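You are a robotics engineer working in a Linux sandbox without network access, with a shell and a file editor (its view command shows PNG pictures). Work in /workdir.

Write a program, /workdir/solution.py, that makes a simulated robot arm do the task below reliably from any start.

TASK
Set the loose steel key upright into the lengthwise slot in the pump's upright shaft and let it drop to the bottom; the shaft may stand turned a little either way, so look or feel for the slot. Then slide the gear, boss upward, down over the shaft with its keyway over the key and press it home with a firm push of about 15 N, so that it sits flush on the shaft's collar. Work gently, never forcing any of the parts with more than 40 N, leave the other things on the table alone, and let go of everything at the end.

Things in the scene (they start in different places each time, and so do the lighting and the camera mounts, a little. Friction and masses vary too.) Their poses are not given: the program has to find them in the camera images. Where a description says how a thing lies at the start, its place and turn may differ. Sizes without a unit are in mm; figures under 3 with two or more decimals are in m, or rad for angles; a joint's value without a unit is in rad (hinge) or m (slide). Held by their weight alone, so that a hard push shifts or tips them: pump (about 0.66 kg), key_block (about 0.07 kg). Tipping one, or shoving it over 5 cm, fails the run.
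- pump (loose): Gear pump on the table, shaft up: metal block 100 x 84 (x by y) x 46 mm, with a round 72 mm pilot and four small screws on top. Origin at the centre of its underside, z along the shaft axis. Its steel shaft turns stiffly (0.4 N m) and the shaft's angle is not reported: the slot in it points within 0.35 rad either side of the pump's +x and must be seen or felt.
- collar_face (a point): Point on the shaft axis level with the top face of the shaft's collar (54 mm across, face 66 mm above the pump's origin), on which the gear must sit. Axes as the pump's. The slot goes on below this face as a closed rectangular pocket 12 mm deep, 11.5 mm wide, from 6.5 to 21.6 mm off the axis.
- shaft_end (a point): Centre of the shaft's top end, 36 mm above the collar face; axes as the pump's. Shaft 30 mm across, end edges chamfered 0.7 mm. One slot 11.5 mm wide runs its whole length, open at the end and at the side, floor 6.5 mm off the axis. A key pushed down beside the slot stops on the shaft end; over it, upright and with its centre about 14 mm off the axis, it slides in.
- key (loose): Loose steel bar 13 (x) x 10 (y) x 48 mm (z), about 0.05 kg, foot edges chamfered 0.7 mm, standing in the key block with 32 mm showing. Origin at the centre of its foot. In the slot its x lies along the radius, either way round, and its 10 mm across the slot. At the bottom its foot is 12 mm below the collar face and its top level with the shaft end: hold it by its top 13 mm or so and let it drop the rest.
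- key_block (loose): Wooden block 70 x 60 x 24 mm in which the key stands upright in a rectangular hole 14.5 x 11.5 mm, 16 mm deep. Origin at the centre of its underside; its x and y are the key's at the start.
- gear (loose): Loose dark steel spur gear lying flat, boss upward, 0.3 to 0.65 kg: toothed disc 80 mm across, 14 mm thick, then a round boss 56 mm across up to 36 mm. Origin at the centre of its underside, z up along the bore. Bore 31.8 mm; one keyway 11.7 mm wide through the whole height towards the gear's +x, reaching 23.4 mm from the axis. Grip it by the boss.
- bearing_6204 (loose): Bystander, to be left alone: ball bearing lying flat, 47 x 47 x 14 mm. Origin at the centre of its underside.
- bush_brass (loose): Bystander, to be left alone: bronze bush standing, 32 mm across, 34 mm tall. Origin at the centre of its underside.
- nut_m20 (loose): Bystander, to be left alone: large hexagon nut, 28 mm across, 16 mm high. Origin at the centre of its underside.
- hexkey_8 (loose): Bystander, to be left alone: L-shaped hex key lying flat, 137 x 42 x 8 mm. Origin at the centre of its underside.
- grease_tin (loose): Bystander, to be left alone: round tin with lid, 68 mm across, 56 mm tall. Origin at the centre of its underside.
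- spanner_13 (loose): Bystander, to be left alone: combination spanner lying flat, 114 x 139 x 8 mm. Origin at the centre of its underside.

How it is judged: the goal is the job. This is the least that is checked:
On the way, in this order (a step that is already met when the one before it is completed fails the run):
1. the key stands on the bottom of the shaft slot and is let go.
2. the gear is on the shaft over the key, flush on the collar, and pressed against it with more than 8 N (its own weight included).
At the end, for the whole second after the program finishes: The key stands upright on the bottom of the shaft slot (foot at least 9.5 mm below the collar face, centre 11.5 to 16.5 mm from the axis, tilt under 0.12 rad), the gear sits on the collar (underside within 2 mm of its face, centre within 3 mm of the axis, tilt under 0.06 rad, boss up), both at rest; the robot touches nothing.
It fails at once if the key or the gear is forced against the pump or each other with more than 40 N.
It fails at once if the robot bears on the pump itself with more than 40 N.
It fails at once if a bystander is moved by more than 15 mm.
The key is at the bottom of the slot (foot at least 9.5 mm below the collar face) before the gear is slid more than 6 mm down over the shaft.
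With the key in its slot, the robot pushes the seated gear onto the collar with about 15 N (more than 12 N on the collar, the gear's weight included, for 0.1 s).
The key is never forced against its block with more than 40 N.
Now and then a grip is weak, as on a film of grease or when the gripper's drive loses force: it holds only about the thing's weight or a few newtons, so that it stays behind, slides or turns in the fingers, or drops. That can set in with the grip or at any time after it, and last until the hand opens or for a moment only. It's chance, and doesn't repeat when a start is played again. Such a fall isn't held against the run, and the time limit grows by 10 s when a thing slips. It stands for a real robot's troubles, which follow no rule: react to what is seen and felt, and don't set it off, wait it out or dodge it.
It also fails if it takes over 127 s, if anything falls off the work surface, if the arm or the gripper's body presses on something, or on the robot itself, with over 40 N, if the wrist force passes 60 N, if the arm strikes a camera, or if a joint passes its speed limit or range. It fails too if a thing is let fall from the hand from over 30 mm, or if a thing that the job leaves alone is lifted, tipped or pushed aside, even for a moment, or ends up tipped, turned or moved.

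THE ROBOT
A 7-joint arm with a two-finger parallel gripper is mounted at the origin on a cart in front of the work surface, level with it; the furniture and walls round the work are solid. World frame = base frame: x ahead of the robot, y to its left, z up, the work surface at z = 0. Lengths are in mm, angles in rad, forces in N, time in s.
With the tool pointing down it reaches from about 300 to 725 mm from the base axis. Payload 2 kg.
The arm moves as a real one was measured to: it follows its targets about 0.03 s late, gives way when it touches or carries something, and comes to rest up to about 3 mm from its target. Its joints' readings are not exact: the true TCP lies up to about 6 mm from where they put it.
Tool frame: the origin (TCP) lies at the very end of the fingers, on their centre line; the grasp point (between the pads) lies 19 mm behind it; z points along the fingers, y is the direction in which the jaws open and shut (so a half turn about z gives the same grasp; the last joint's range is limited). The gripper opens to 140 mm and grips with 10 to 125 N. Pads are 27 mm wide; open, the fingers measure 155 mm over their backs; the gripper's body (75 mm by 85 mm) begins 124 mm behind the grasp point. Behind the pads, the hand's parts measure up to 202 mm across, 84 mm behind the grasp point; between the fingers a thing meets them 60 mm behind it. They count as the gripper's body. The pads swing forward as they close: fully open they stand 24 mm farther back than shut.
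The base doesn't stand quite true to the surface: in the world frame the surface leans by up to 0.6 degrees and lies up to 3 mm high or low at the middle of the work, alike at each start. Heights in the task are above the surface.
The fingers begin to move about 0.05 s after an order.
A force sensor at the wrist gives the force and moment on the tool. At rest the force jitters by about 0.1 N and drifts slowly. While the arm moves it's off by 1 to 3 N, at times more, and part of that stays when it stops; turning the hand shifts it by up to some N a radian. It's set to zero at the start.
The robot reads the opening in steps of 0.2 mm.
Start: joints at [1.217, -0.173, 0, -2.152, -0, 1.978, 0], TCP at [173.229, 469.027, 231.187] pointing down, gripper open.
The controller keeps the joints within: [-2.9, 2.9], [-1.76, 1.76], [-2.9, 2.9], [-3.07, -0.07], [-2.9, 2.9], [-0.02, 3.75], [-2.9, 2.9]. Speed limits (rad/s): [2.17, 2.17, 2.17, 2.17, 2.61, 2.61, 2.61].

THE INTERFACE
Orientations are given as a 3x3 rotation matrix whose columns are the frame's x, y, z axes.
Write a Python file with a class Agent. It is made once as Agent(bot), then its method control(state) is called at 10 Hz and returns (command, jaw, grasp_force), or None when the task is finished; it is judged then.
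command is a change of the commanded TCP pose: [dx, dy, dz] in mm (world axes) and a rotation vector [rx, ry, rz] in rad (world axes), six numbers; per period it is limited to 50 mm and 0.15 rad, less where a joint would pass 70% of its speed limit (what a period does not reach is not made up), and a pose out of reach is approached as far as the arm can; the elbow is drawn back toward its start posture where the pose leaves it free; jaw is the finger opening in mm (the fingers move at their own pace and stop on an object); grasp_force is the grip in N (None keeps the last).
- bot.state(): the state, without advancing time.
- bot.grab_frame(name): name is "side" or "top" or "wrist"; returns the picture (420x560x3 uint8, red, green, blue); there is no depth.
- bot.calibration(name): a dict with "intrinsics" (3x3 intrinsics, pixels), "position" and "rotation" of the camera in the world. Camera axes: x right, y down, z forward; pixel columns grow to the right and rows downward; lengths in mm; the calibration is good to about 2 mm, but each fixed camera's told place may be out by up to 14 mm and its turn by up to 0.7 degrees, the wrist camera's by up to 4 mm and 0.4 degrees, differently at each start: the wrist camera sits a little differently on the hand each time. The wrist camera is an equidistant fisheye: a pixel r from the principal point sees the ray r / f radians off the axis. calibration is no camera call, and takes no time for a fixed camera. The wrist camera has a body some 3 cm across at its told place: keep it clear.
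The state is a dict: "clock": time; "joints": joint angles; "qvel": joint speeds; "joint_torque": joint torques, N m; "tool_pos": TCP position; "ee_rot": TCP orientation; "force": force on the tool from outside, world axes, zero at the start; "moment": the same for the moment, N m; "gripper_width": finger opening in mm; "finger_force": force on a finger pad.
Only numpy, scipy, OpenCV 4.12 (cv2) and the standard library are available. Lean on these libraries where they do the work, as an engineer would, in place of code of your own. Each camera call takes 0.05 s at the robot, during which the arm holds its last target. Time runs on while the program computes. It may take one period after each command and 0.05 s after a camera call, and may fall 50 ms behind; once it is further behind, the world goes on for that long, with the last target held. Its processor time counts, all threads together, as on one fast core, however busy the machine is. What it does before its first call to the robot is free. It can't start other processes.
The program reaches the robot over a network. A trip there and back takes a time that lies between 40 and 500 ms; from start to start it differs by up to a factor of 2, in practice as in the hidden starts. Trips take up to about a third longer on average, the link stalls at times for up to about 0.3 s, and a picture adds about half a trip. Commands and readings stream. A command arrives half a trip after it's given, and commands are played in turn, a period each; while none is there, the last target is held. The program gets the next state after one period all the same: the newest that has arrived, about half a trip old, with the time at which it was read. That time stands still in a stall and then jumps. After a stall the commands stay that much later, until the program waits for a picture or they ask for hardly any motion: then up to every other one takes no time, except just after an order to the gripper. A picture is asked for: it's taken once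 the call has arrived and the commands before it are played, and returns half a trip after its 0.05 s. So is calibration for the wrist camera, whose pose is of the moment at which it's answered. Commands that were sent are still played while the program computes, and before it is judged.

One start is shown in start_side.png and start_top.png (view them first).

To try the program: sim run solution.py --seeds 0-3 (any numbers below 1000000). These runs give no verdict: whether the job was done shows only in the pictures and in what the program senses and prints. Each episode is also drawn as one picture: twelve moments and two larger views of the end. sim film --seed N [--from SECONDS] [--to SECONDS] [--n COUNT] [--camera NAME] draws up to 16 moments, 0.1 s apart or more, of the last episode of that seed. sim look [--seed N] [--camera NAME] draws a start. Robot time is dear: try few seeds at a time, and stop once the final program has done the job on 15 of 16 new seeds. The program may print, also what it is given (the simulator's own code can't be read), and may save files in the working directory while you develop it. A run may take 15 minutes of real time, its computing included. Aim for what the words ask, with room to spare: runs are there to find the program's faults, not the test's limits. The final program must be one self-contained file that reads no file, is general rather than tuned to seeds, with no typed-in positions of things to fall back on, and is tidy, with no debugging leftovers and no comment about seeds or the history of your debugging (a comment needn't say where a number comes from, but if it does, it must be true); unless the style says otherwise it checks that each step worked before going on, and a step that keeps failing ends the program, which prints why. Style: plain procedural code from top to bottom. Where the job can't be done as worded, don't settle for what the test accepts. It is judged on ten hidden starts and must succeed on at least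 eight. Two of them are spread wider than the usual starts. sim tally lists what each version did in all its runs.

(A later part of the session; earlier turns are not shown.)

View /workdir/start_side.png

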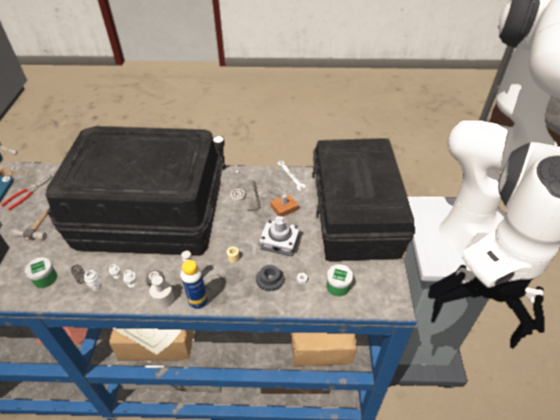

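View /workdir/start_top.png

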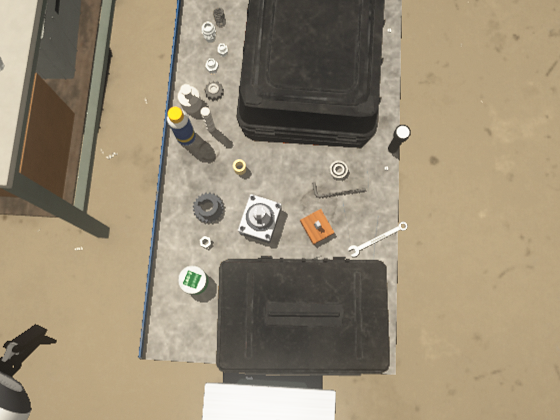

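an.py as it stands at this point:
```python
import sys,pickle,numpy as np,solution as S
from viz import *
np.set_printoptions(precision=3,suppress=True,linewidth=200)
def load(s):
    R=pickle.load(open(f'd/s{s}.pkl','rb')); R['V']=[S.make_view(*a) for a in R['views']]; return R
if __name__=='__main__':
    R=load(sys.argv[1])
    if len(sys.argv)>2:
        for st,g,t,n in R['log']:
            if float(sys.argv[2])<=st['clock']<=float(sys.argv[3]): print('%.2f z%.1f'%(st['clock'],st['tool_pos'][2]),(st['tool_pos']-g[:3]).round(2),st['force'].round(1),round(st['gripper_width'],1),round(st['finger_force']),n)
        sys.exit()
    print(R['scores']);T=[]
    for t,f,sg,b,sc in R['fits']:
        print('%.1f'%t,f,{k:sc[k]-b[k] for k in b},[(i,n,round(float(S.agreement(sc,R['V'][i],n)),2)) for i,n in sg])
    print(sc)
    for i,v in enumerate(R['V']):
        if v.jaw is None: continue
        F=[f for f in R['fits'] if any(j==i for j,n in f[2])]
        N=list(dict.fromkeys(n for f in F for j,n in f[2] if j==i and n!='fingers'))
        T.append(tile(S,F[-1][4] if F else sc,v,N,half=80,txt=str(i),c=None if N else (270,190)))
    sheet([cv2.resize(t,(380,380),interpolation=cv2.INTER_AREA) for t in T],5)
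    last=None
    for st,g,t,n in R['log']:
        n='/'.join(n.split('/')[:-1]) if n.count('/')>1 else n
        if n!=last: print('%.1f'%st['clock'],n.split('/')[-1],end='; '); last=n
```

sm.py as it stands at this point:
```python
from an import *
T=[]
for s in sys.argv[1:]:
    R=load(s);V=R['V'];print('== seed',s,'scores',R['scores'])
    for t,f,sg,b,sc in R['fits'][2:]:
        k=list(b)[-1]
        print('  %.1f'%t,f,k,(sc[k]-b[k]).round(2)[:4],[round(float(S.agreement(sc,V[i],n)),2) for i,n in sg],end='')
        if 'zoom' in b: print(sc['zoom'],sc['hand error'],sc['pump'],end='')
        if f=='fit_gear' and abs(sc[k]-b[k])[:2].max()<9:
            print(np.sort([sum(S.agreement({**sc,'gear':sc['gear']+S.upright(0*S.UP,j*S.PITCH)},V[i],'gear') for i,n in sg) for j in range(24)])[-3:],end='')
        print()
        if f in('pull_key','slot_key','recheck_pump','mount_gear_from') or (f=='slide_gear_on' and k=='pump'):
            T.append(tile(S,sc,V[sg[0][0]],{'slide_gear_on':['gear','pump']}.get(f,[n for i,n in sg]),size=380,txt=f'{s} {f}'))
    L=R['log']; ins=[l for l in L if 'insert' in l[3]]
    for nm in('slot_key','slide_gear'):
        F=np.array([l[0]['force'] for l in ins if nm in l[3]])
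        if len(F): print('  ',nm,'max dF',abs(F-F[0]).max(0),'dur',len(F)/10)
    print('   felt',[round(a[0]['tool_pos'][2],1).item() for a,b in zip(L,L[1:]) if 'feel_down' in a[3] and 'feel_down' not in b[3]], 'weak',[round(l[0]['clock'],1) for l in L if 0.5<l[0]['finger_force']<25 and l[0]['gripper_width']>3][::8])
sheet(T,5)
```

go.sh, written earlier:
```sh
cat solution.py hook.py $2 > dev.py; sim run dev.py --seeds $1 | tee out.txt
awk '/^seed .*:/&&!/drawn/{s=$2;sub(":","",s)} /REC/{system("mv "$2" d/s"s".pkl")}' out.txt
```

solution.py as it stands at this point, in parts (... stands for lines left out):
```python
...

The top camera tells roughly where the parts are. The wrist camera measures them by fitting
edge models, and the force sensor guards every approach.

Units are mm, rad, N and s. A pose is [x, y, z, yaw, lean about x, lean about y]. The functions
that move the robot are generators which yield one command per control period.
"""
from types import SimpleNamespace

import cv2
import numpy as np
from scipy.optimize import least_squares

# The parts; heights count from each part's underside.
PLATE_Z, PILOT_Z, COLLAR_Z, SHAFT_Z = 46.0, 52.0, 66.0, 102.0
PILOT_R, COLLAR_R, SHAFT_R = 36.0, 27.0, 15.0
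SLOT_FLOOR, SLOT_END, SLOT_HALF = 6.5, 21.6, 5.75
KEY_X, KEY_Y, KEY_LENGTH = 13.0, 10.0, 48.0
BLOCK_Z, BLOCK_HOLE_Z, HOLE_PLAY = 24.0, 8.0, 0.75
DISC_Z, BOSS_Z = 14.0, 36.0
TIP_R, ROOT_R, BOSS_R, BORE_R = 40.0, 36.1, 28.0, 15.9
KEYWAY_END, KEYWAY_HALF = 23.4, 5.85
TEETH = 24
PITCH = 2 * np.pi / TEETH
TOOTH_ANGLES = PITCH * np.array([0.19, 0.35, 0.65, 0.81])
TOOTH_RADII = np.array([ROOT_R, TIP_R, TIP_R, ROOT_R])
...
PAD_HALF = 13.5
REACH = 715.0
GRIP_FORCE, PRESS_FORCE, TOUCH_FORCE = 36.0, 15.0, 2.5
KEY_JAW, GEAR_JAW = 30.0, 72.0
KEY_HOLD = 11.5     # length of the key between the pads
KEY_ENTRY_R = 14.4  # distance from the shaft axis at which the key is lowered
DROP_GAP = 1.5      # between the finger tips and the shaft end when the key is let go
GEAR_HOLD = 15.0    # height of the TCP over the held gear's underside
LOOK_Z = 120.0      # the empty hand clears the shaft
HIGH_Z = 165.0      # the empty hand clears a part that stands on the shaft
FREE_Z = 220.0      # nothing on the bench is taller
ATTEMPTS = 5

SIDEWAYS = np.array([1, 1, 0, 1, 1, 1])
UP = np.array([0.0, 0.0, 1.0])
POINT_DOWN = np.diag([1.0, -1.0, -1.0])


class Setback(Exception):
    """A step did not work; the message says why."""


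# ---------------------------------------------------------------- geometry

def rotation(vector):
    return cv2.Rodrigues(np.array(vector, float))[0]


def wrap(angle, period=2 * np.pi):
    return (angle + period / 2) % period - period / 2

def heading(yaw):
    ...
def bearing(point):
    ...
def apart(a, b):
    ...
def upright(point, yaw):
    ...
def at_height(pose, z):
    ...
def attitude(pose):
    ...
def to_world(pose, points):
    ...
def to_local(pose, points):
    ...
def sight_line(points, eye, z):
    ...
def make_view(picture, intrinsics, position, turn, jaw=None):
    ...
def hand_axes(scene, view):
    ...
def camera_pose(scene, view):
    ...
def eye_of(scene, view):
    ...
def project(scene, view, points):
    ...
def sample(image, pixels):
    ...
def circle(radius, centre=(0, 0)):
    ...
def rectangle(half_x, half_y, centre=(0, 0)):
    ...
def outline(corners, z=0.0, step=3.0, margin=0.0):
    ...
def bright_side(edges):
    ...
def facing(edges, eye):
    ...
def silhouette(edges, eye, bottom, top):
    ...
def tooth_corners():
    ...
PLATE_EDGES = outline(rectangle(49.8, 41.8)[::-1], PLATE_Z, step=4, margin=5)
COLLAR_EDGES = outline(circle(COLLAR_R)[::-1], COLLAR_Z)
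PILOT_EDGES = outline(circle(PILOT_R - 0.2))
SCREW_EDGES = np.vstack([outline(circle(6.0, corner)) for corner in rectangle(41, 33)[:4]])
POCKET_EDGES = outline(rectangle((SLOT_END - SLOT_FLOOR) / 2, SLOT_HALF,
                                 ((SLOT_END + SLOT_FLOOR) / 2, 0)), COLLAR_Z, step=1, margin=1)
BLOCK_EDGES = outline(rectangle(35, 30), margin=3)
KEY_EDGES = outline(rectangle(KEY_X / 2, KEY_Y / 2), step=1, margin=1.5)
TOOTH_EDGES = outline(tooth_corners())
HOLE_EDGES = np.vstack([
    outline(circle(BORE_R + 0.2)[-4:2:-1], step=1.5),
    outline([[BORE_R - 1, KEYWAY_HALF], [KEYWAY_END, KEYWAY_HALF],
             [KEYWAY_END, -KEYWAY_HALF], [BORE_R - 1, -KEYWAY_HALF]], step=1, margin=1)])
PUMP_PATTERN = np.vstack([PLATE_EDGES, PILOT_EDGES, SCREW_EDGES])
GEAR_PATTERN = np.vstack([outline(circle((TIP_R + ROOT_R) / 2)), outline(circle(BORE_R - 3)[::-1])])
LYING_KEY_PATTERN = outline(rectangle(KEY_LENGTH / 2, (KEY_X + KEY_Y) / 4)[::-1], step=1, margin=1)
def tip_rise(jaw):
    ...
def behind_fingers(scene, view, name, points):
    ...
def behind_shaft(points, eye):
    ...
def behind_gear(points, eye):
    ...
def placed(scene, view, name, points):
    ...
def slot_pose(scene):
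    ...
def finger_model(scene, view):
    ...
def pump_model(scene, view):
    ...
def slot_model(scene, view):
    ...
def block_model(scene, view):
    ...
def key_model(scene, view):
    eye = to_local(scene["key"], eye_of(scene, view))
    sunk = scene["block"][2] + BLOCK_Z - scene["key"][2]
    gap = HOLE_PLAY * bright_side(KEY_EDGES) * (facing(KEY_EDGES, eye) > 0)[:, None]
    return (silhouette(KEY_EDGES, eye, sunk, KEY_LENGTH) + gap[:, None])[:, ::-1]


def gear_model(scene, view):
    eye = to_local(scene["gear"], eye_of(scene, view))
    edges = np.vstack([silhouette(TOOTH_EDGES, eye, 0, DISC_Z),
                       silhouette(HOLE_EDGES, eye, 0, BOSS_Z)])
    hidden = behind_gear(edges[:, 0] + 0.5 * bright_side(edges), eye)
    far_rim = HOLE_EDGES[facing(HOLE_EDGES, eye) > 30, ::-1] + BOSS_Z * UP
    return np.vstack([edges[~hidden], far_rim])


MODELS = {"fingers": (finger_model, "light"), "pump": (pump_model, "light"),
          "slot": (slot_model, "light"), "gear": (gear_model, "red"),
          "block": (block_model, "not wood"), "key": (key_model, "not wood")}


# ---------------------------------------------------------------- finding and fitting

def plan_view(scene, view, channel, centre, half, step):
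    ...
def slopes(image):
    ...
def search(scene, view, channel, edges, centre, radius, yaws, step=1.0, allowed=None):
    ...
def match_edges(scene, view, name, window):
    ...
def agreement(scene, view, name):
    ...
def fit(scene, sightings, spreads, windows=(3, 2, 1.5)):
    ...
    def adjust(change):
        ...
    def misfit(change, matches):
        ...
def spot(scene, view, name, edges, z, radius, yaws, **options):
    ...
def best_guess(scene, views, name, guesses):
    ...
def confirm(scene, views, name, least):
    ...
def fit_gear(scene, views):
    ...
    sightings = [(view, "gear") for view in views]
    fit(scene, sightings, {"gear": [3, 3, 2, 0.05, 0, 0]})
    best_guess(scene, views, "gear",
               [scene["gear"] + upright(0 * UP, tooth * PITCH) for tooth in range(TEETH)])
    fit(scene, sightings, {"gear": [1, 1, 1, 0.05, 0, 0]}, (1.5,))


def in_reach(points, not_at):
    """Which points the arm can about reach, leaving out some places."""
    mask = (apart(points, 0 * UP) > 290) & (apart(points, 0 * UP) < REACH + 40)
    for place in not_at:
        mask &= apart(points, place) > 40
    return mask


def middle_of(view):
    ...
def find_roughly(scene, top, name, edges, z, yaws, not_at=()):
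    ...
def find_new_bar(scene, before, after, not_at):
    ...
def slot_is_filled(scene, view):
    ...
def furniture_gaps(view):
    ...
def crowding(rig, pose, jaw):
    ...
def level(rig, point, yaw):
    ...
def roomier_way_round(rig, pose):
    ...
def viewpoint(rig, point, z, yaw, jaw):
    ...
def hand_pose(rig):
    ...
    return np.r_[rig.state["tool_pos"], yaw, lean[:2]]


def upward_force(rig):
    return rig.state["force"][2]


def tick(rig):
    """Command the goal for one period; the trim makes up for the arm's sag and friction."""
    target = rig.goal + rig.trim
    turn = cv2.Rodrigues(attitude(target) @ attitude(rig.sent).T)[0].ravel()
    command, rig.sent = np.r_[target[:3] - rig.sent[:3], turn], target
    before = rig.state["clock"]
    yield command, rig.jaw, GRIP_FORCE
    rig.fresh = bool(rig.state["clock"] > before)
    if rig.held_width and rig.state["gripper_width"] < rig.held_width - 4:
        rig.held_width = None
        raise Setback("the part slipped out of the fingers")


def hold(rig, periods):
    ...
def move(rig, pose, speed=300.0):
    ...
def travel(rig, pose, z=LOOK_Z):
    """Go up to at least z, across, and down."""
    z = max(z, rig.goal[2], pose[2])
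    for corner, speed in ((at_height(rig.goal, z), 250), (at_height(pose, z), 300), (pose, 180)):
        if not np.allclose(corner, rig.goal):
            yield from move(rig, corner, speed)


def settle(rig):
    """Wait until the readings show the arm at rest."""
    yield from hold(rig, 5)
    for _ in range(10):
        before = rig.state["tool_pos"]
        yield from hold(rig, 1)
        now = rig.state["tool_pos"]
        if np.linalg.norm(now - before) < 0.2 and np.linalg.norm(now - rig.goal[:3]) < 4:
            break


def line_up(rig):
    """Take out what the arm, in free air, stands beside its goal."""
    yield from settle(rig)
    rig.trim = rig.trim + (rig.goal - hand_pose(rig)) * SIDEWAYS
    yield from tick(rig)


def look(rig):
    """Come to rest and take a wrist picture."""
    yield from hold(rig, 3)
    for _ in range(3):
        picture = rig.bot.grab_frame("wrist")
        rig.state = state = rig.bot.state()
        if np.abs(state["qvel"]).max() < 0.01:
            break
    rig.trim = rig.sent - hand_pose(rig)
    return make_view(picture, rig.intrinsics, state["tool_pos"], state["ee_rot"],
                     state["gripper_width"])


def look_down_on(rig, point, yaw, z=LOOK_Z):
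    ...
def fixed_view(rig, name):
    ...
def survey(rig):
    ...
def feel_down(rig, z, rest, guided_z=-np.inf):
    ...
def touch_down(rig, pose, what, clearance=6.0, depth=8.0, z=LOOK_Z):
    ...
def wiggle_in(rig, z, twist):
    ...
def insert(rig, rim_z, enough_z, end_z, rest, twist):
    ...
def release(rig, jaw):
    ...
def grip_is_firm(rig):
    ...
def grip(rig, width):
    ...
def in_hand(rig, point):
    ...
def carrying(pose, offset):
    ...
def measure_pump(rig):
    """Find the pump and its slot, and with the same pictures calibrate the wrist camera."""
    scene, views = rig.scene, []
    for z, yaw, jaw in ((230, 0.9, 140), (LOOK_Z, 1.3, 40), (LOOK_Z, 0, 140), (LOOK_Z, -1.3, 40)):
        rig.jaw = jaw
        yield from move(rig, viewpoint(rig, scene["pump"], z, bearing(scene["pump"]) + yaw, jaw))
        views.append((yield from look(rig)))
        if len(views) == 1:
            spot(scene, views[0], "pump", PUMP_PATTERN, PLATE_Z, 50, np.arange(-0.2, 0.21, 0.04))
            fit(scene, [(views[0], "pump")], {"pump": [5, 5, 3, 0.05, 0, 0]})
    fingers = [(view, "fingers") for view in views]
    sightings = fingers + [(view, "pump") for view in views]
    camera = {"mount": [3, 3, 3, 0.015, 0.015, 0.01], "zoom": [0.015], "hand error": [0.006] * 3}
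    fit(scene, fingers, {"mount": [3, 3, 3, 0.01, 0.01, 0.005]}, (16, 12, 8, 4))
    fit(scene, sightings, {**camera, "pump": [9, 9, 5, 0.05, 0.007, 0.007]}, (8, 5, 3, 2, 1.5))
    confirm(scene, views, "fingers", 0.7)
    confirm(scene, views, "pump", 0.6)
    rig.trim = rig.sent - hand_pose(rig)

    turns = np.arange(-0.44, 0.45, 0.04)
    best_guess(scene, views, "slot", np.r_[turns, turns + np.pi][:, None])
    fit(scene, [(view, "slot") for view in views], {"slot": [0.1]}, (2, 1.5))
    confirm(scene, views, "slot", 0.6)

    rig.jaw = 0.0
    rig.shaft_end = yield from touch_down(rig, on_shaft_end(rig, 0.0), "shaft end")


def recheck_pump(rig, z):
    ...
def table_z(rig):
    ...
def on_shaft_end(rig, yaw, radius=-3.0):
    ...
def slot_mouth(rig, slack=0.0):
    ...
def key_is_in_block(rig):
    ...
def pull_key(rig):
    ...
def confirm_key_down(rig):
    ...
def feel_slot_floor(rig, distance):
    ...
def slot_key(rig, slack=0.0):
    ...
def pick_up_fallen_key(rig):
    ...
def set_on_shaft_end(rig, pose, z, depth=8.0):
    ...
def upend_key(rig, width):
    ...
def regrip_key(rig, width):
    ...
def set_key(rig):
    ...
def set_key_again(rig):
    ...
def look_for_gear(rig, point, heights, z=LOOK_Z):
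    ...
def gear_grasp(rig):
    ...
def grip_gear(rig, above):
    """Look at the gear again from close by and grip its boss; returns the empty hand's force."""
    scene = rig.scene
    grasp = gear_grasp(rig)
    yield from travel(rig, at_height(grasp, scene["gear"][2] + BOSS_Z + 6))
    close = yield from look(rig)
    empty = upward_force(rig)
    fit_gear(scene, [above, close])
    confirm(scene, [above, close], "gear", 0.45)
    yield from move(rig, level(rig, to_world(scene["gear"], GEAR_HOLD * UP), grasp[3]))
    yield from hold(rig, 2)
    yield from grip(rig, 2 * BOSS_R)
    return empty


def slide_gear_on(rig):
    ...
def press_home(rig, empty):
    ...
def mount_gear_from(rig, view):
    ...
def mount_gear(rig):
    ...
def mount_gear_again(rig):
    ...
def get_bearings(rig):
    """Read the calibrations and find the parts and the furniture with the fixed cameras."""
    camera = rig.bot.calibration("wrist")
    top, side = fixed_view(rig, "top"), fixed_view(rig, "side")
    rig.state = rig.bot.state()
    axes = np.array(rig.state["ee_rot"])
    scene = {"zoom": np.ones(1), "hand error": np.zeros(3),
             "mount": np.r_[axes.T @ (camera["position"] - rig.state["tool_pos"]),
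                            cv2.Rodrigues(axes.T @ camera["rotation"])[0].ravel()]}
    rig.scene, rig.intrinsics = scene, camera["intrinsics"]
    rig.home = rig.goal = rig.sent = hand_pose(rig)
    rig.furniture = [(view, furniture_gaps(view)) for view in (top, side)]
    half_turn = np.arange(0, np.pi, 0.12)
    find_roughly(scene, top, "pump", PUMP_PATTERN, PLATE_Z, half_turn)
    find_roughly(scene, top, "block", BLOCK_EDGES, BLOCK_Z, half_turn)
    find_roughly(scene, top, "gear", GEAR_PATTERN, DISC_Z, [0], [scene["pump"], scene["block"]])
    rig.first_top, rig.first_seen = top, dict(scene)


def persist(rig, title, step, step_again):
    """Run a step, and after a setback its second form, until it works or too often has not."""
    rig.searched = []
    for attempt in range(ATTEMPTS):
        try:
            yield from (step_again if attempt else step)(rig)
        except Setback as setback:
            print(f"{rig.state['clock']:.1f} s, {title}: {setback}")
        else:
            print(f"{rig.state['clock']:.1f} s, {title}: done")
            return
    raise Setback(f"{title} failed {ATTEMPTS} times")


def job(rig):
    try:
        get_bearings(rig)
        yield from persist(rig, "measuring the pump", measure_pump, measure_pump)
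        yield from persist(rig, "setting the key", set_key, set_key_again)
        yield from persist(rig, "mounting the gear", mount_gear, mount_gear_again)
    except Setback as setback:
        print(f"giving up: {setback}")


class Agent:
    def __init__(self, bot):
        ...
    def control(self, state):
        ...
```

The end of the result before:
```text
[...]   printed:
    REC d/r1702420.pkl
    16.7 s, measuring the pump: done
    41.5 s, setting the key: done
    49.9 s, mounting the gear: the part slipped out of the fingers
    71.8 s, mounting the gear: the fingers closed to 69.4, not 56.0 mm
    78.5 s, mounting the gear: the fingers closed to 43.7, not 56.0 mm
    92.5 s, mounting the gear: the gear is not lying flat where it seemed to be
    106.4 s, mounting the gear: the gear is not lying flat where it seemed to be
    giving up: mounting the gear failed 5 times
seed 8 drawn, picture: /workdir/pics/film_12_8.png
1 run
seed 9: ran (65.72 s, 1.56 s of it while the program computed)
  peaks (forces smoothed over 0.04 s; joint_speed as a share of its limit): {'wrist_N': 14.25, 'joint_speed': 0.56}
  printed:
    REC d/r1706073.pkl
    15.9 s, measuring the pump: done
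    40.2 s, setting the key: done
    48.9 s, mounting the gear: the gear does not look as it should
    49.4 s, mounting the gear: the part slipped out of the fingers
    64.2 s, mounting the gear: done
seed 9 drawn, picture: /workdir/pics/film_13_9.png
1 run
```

```bash
cd /workdir; python3 - <<'E'
from an import *
T=[]
for s,i0 in((7,8),(8,11),(9,12)):
    R=load(s);V=R['V'];print(R['scores'])
    for i,v in enumerate(V):
        if i<i0 or v.jaw is None or (s==7 and i in(11,12,13)): continue
        F=[f for f in R['fits'] if any(j==i for j,n in f[2])]
        N=list(dict.fromkeys(n for f in F for j,n in f[2] if j==i))
        T.append(tile(S,F[-1][4],v,N,half=90,size=380,txt=f'{s} t{F[0][0]:.0f} {N[0]} {S.agreement(F[-1][4],v,N[0]):.2f} z{F[-1][4][N[0]][2]:.0f}'))
    L=R['log'];m=max(L,key=lambda l:np.linalg.norm(l[0]['force']));print(m[0]['clock'],m[0]['force'],m[3])
sheet(T,5)
E
```

View /workdir/m.png

```text
[0.88, 0.97, 0.75, 0.93, 0.89, 0.94, 0.95, 0.89]
6.9417 [-20.067  12.452  -0.213] persist/measure_pump/move
[0.83, 0.9, 0.76, 0.94, 0.89, 0.96, 0.85, 0.95, 0.26, 0.23, 0.25, 0.24, 0.26, 0.25, 0.24, 0.64, 0.96, 0.37, 0.4, 0.29, 0.39, 0.97, 0.27, 0.31, 0.4, 0.96, 0.21]
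77.775 [-0.258  4.886 16.945] persist/mount_gear_again/mount_gear_from/grip_gear/grip/hold
[0.86, 0.89, 0.71, 0.9, 0.89, 0.8, 0.71, 0.44, 0.23, 0.24, 0.26, 0.29, 0.53, 0.77, 0.86]
61.6833 [-3.084  0.802 13.794] persist/mount_gear_again/mount_gear_from/press_home/move
```

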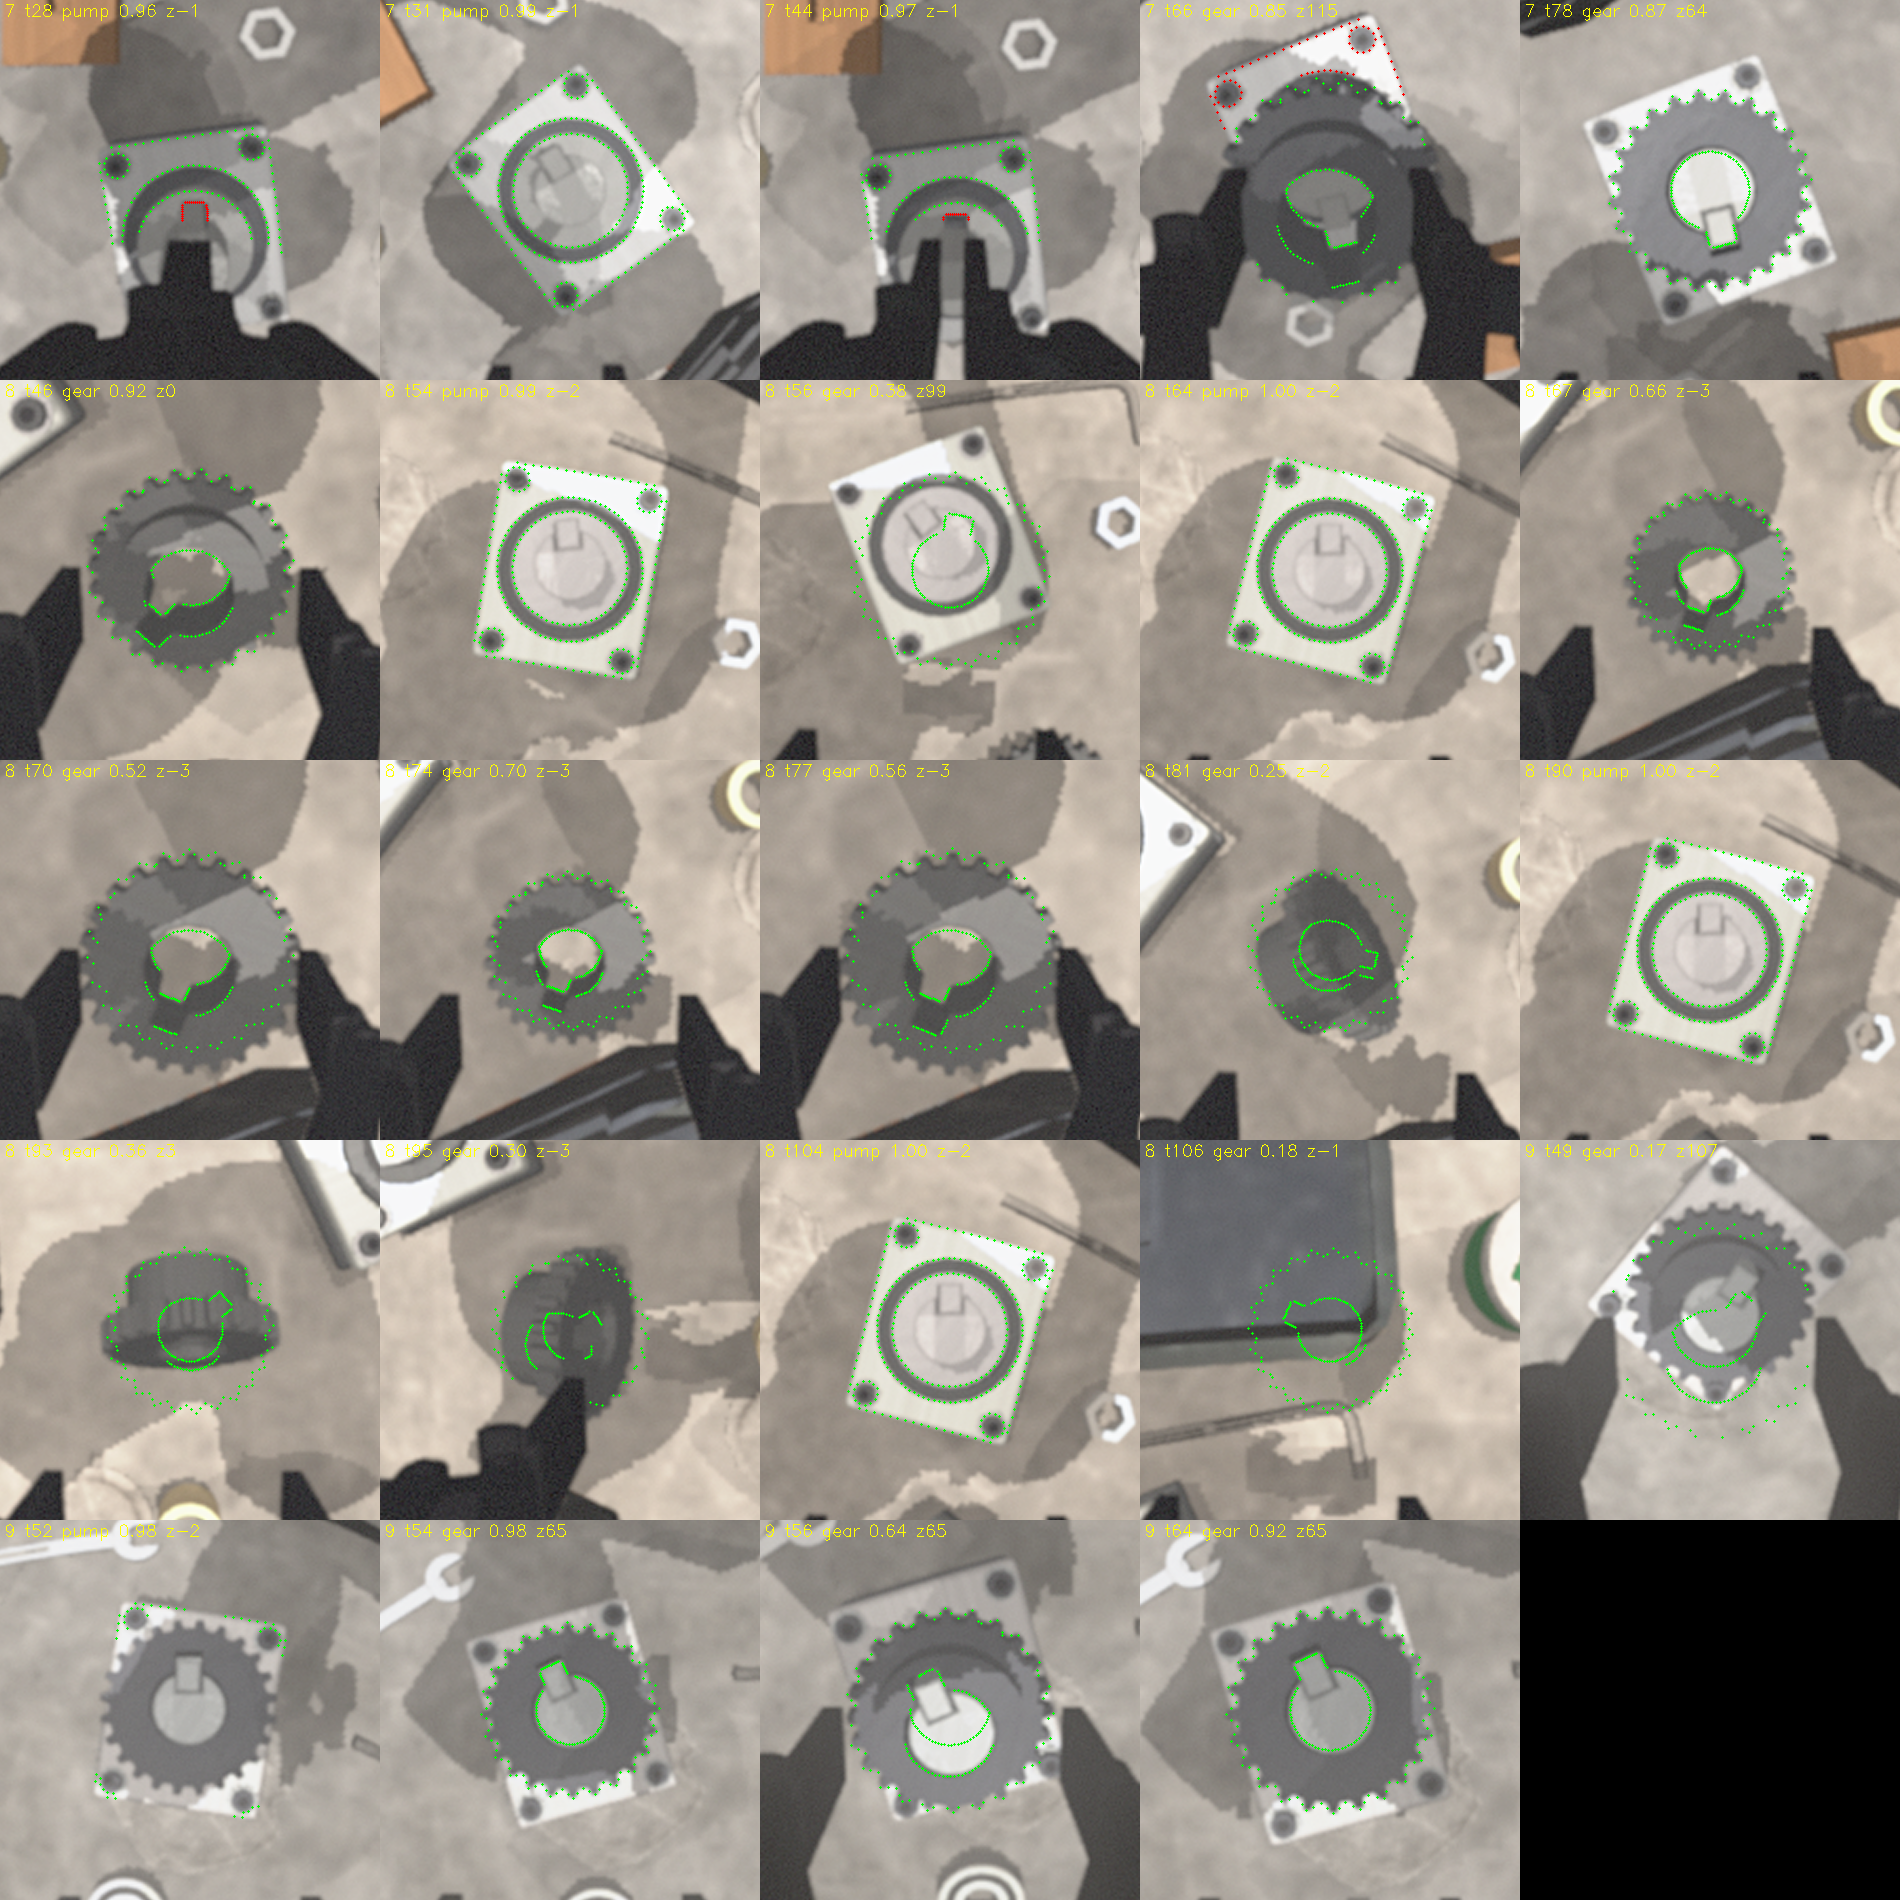

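```bash
cd /workdir; python3 - <<'E'
from an import *
from solution import *
R=load(7);V=R['V'];sc=R['fits'][3][4];print(sc['pump'])
rig=SimpleNamespace(scene=sc,furniture=[(v,furniture_gaps(v)) for v in V[:2]])
for st,g,t,n in R['log']:
    if 4.5<st['clock']<11: 
        y=np.arctan2(st['ee_rot'][1,0],st['ee_rot'][0,0]);print(st['clock'],st['tool_pos'].round(),y.round(2),g[:4].round(1),st['force'].round(1),round(st['gripper_width']),round(crowding(rig,upright(st['tool_pos'],y),st['gripper_width'])))
for s in range(10):
    R=load(s);V=R['V'];rig=SimpleNamespace(scene=sc,furniture=[(v,furniture_gaps(v)) for v in V[:2]])
    C=[(round(crowding(rig,upright(st['tool_pos'],np.arctan2(st['ee_rot'][1,0],st['ee_rot'][0,0])),st['gripper_width'])),st['clock'],st['tool_pos'].round(),n) for st,g,t,n in R['log'][15:]]
    print(s,max(C,key=lambda c:c[0]))
E
```

```text
[661.731  84.118  -0.717   2.864   0.005  -0.   ]
4.8583 [697. 156. 229.] 1.28 [694.1 154.8 216.2   1.3] [-0.1  0.2  0.1] 140 0
4.95 [697. 156. 229.] 1.28 [691.1 154.2 199.1   1.3] [-0.   0.1  0.2] 140 0
5.0583 [696. 156. 229.] 1.28 [686.8 153.4 175.    1.4] [-0.   0.1  0.3] 132 0
5.15 [695. 156. 225.] 1.29 [682.5 152.6 150.9   1.4] [ 0.5 -0.6  1.2] 109 0
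5.2583 [692. 155. 210.] 1.31 [679.5 152.  133.8   1.4] [0.8 0.1 2.4] 82 1
5.325 [690. 154. 196.] 1.32 [677.7 151.7 123.4   1.4] [-0.9 -0.6  1.4] 66 0
5.4583 [684. 153. 161.] 1.37 [677.1 151.5 120.    1.4] [ 0.7  0.9 -0. ] 40 5
5.5417 [681. 153. 141.] 1.39 [677.1 151.5 120.    1.4] [-0.7  0.3 -1.9] 40 2
5.65 [678. 152. 126.] 1.41 [677.1 151.5 120.    1.4] [-0.4 -0.2 -2.1] 40 0
5.7583 [677. 152. 120.] 1.42 [677.1 151.5 120.    1.4] [-0.5  0.  -0.6] 40 0
5.8583 [677. 152. 120.] 1.42 [677.3 150.7 120.    1.4] [-0.4  0.3  0.3] 40 0
6.3167 [677. 152. 120.] 1.42 [677.9 148.3 120.    1.4] [-0.1  0.1  0.2] 40 0
6.4417 [677. 152. 120.] 1.42 [679.  144.3 120.    1.3] [-0.2  0.2  0.1] 40 0
6.5417 [677. 152. 120.] 1.41 [680.5 138.6 120.    1.2] [-0.1  0.6 -0. ] 48 0
6.625 [677. 150. 120.] 1.38 [682.3 132.2 120.    1. ] [ 0.6 -0.5  0.9] 69 9
6.7417 [678. 146. 120.] 1.3 [684.  125.7 120.    0.9] [-1.5 -0.6  0.5] 98 29
6.825 [679. 141. 120.] 1.21 [685.7 119.3 120.    0.8] [-0.4 -0.6  0. ] 119 32
6.9417 [669. 147. 117.] 1.08 [687.5 112.8 120.    0.6] [-20.1  12.5  -0.2] 140 26
7.0333 [673. 136. 118.] 0.96 [689.2 106.4 120.    0.5] [-10.8   4.9   0.3] 140 26
7.125 [680. 121. 120.] 0.84 [691.  100.  120.    0.4] [-3.6 -0.2  0.2] 140 24
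7.2333 [686. 113. 121.] 0.7 [692.7  93.5 120.    0.3] [-0.4 -1.1  1.6] 140 23
7.3333 [687. 109. 120.] 0.57 [694.4  87.1 120.    0.1] [ 0.6  1.2 -0.7] 140 25
7.4417 [690. 102. 120.] 0.43 [695.9  81.4 120.    0. ] [-0.7 -0.3 -0.9] 140 25
7.5417 [692.  95. 120.] 0.3 [697.   77.4 120.   -0.1] [-1.  -0.2  0.7] 140 24
7.6417 [693.  89. 120.] 0.18 [697.7  75.  120.   -0.1] [ 0.8  0.1 -0.8] 140 21
7.7417 [695.  83. 120.] 0.06 [697.9  74.2 120.   -0.1] [ 0.7  0.1 -1. ] 140 7
7.8417 [696.  78. 120.] -0.04 [697.9  74.2 120.   -0.1] [ 0.7 -0.9 -0.8] 140 0
7.9417 [697.  75. 120.] -0.1 [697.9  74.2 120.   -0.1] [-0.  -0.4 -0. ] 140 0
8.0417 [698.  74. 120.] -0.12 [697.9  74.2 120.   -0.1] [-0.  -0.7  0.2] 140 0
8.1417 [698.  75. 120.] -0.13 [697.4  73.5 120.   -0.1] [-0.3 -0.3  0. ] 140 0
8.6167 [698.  75. 119.] -0.13 [695.9  71.5 120.   -0.2] [-0.1 -0.5  0.1] 140 0
8.7167 [698.  75. 120.] -0.13 [693.5  68.1 120.   -0.3] [-0.1 -0.6  0. ] 140 0
8.825 [698.  74. 120.] -0.14 [690.   63.4 120.   -0.4] [ 0.2 -0.  -0.6] 130 0
8.9167 [697.  73. 120.] -0.18 [686.1  58.  120.   -0.5] [ 0.  -0.7 -0.5] 107 0
9.0167 [696.  70. 120.] -0.25 [682.1  52.6 120.   -0.6] [ 0.6  0.  -0.1] 82 0
9.125 [692.  66. 121.] -0.34 [678.2  47.2 120.   -0.8] [ 0.6 -0.4 -1.5] 55 8
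9.225 [688.  60. 121.] -0.47 [674.3  41.8 120.   -0.9] [ 0.2  0.5 -1. ] 40 11
9.325 [684.  53. 121.] -0.6 [670.3  36.4 120.   -1. ] [ 0.8 -0.7 -0.5] 40 9
9.4083 [681.  49. 121.] -0.71 [666.4  31.  120.   -1.2] [-0.8  0.  -0.2] 40 7
9.525 [677.  44. 121.] -0.83 [662.5  25.6 120.   -1.3] [-0.4  0.3  0.4] 40 4
9.625 [673.  39. 121.] -0.97 [658.5  20.2 120.   -1.4] [-0.9  1.2  0.5] 40 6
9.725 [670.  33. 121.] -1.08 [655.1  15.5 120.   -1.5] [-0.2 -0.5 -0.1] 40 13
9.825 [666.  28. 121.] -1.21 [652.6  12.1 120.   -1.6] [-0.8 -0.8  0.2] 40 12
9.925 [662.  23. 121.] -1.34 [651.1  10.1 120.   -1.7] [ 0.  -1.4 -0.2] 40 8
10.0167 [658.  18. 121.] -1.46 [650.6   9.4 120.   -1.7] [-0.3  1.1 -0.7] 40 2
10.1167 [655.  14. 121.] -1.56 [650.6   9.4 120.   -1.7] [-0.  -0.9 -0.7] 40 0
10.2167 [653.  11. 121.] -1.63 [650.6   9.4 120.   -1.7] [-1.3 -0.  -0.3] 40 0
10.325 [651.  10. 121.] -1.67 [650.6   9.4 120.   -1.7] [-1.  -0.6 -0.3] 40 0
10.425 [651.   9. 121.] -1.68 [650.8  10.1 120.   -1.7] [-0.7 -0.4 -0. ] 40 0
0 (24, 7.825, array([620.,  54., 120.]), 'measure_pump/move')
1 (37, 49.175, array([ 679., -176.,  120.]), 'mount_gear/travel/move')
2 (32, 7.9, array([659.,  51., 120.]), 'persist/measure_pump/move')
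3 (25, 7.8167, array([655., 117., 120.]), 'persist/measure_pump/move')
4 (29, 8.2, array([649.,  99., 120.]), 'persist/measure_pump/move')
5 (0, 3.6833, array([355., 294., 230.]), 'persist/measure_pump/move')
6 (22, 7.1333, array([628., 116., 120.]), 'persist/measure_pump/move')
7 (32, 6.825, array([679., 141., 120.]), 'persist/measure_pump/move')
8 (34, 66.0083, array([720.,  72., 165.]), 'persist/mount_gear_again/mount_gear/look_for_gear/look_down_on/travel/move')
9 (7, 18.0, array([661.,  90., 120.]), 'persist/set_key/key_is_in_block/look_down_on/travel/move')
```

```bash
cd /workdir; python3 - <<'E'
s=open('solution.py').read()
def rep(a,b):
    global s
    assert s.count(a)==1,a
    s=s.replace(a,b)
rep("FREE_Z = 220.0 ","FREE_Z = 225.0 ")
a=s.index('def move(');b=s.index('def settle(')
s=s[:a]+'''def along_path(start, end, bow, share):
    """A pose on the way from start to end, bowed away from the robot's base."""
    pose = start + share * (end - start)
    return pose + upright(4 * share * (1 - share) * bow * heading(bearing(pose)), 0)


def move(rig, pose, speed=300.0, bow=0.0):
    """Go to a pose, easing in and out."""
    start, change = rig.goal, pose - rig.goal
    distance = np.hypot(np.linalg.norm(change[:3]), 4 * bow)
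    turn, lean = abs(change[3]), np.linalg.norm(change[4:])
    duration = max(distance / speed, turn / 1.4, turn / 1.7 + distance / 750) + lean / 0.8
    steps = np.convolve(np.ones(int(10 * duration) + 1), [1, 2, 2, 2, 1])
    for share in np.cumsum(steps) / steps.sum():
        rig.goal = along_path(start, pose, bow, share)
        yield from tick(rig)


def travel(rig, pose, z=LOOK_Z):
    """Go up to at least z, across and down; the way across bends or rises to miss the furniture."""
    z, jaw = max(z, rig.goal[2], pose[2]), max(rig.jaw, rig.state["gripper_width"])
    routes = []
    for rise, bow in product((0, 40, 80, 120), (0, -25, 25, -50, 50)):
        start, end = at_height(rig.goal, z + rise), at_height(pose, z + rise)
        lack = max(crowding(rig, along_path(start, end, bow, share), jaw)
                   for share in np.linspace(0.1, 0.9, 9))
        lack = max(lack, crowding(rig, rig.goal, 0), 5)
        routes.append((lack + 0.05 * (rise + abs(bow)), start, end, bow))
        if lack == 5:
            break
    _, start, end, bow = min(routes, key=lambda route: route[0])
    for corner, speed, bend in ((start, 250, 0), (end, 300, bow), (pose, 180, 0)):
        if not np.allclose(corner, rig.goal):
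            yield from move(rig, corner, speed, bend)


'''+s[b:]
rep("from types import","from itertools import product\nfrom types import")
rep('''(LOOK_Z, 0, 140)''','''(LOOK_Z, 0, 40)''')
rep('''        yield from move(rig, viewpoint(rig, scene["pump"], z, bearing(scene["pump"]) + yaw, jaw))
        views.append((yield from look(rig)))''','''        views.append((yield from look_down_on(rig, scene["pump"], bearing(scene["pump"]) + yaw, z)))''')
rep('''    fingers = [(view, "fingers") for view in views]''','''    fingers = [(view, "fingers") for view in views + [rig.open_hand]]''')
rep('''        picture = rig.bot.grab_frame("wrist")
        rig.state = state = rig.bot.state()
        if np.abs(state["qvel"]).max() < 0.01:
            break
    rig.trim = rig.sent - hand_pose(rig)
    return make_view(picture, rig.intrinsics, state["tool_pos"], state["ee_rot"],
                     state["gripper_width"])
''','''        view = wrist_view(rig)
        if np.abs(rig.state["qvel"]).max() < 0.01:
            break
    rig.trim = rig.sent - hand_pose(rig)
    check_hold(rig)
    return view
''')
rep('''def look(rig):''','''def wrist_view(rig):
    picture = rig.bot.grab_frame("wrist")
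    rig.state = state = rig.bot.state()
    return make_view(picture, rig.intrinsics, state["tool_pos"], state["ee_rot"],
                     state["gripper_width"])


def look(rig):''')
rep('''    if rig.held_width and rig.state["gripper_width"] < rig.held_width - 4:
        rig.held_width = None
        raise Setback("the part slipped out of the fingers")
''','''    check_hold(rig)
''')
rep('''def tick(rig):''','''def check_hold(rig):
    if rig.held_width and rig.state["gripper_width"] < rig.held_width - 4:
        rig.held_width = None
        raise Setback("the part slipped out of the fingers")


def tick(rig):''')
rep('''    rig.state = rig.bot.state()
    axes =''','''    rig.intrinsics = camera["intrinsics"]
    rig.open_hand = wrist_view(rig)
    axes =''')
rep('''    rig.scene, rig.intrinsics = scene, camera["intrinsics"]''','''    rig.scene = scene''')
rep('''    """A step did not work; the message says why."""
''','''    """A step did not work; the message says why."""


class DeadEnd(Exception):
    """The job cannot be finished; the message says why."""
''')
rep('''    raise Setback(f"{title} failed''','''    raise DeadEnd(f"{title} failed''')
rep('''    except Setback as setback:
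        print(f"giving up: {setback}")''','''    except (Setback, DeadEnd) as reason:
        print(f"giving up: {reason}")''')
rep('''def gear_model(scene, view):
''','''def teeth_model(scene, view):
    return silhouette(TOOTH_EDGES, to_local(scene["teeth"], eye_of(scene, view)), 0, DISC_Z)


def gear_model(scene, view):
''')
rep('''"gear": (gear_model, "red"),''','''"gear": (gear_model, "red"), "teeth": (teeth_model, "red"),''')
rep('''def in_reach(''','''def gear_is_upside_down(scene, view):
    """Whether, in a slanting view, the teeth show at the gear's top rather than at its foot."""
    low, high = (agreement({**scene, "teeth": scene["gear"] + upright(z * UP, 0)}, view, "teeth")
                 for z in (0, BOSS_Z - DISC_Z))
    return high > low + 0.1


def in_reach(''')
rep('''    confirm(scene, [above, close], "gear", 0.45)
''','''    confirm(scene, [above, close], "gear", 0.45)
    if gear_is_upside_down(scene, close):
        raise DeadEnd("the gear lies boss downward")
''')
open('solution.py','w').write(s)
E
python3 - <<'E'
from an import *
from solution import *
for s in (2,3,4,5,7,8,9):
    R=load(s);V=R['V']
    for f in [f for f in R['fits'] if f[1]=='fit_gear' and len(f[2])==2][1::2]:
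        sc=f[4];v=V[f[2][1][0]];print(s,[round(agreement({**sc,'teeth':sc['gear']+upright(z*UP,0)},v,'teeth'),2) for z in(0,22)])
E
cat > i2.py <<'E'

_ins=insert
def insert(rig,rim_z,e,end,rest,twist):
    yield from move(rig,rig.goal+upright(heading(rig.goal[3]+np.pi/2)*(1.5 if twist else 2.2)+heading(rig.goal[3])*(1.2 if twist else 0),.06 if twist else 0))
    yield from hold(rig,6)
    yield from _ins(rig,rim_z,e,end,rest,twist)
E
bash go.sh 7 i2.py; python3 sm.py 7
```

```text
2 [np.float64(0.8), np.float64(0.13)]
3 [np.float64(0.9), np.float64(0.08)]
4 [np.float64(0.91), np.float64(0.16)]
5 [np.float64(0.93), np.float64(0.2)]
5 [np.float64(0.94), np.float64(0.18)]
7 [np.float64(0.9), np.float64(0.23)]
8 [np.float64(0.91), np.float64(0.21)]
8 [np.float64(0.14), np.float64(0.49)]
8 [np.float64(0.18), np.float64(0.6)]
9 [np.float64(0.91), np.float64(0.11)]
9 [np.float64(0.81), np.float64(0.16)]
seed 7: ran (67.1 s, 1.26 s of it while the program computed)
  peaks (forces smoothed over 0.04 s; joint_speed as a share of its limit): {'wrist_N': 14.57, 'joint_speed': 0.59}
  printed:
    REC d/r1702558.pkl
    18.1 s, measuring the pump: done
    41.3 s, setting the key: done
    65.7 s, mounting the gear: done
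seed 7 drawn, picture: /workdir/pics/film_14_7.png
1 run
== seed 7 scores [0.88, 0.97, 0.75, 0.93, 0.89, 0.93, 0.87]
  13.3 measure_pump pump [-0.83  2.57  1.93 -0.01] [0.97, 1.0, 1.0, 1.0, 1.0, 0.99, 1.0, 0.93, 0.99][0.983] [ 0.014 -0.006 -0.009] [661.452  83.883  -0.904   2.859   0.003   0.002]
  13.3 measure_pump slot [-0.01] [0.92, 0.75, 0.98, 0.78]
  20.1 key_is_in_block block [-0.41  0.39  0.    0.01] [1.0]
  20.1 key_is_in_block key [-0.15  0.1   0.   -0.  ] [1.0]
  28.0 pull_key key [-0.1   0.04  0.    0.  ] [1.0]
  30.5 slot_key pump [ 0.26 -0.04  0.    0.  ] [0.96, 1.0]
  41.3 recheck_pump pump [-0.09 -0.26  0.   -0.  ] [0.97]
  44.3 fit_gear gear [ 0.51  0.13  1.27 -0.01] [0.78][0.827 0.828 0.874]
  44.3 fit_gear gear [-0.02 -0.02  0.02 -0.  ] [0.88][0.822 0.832 0.879]
  46.9 fit_gear gear [-0.13 -0.19  0.27 -0.  ] [0.85, 0.97][1.655 1.667 1.818]
  46.9 fit_gear gear [-0.02 -0.    0.05  0.  ] [0.85, 0.97][1.655 1.667 1.818]
  52.7 slide_gear_on gear [-0.45  0.31 -0.73  0.  ] [0.87]
  52.7 slide_gear_on pump [0.33 0.83 0.   0.  ] [0.99]
  65.7 mount_gear_from gear [-1.44 -1.33 -1.03  0.06] [0.87]
   slot_key max dF [1.173 2.075 2.354] dur 5.2
   slide_gear max dF [1.385 0.801 0.697] dur 5.5
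   felt [101.8, 54.1, 105.2, 84.1] weak [37.9]
```

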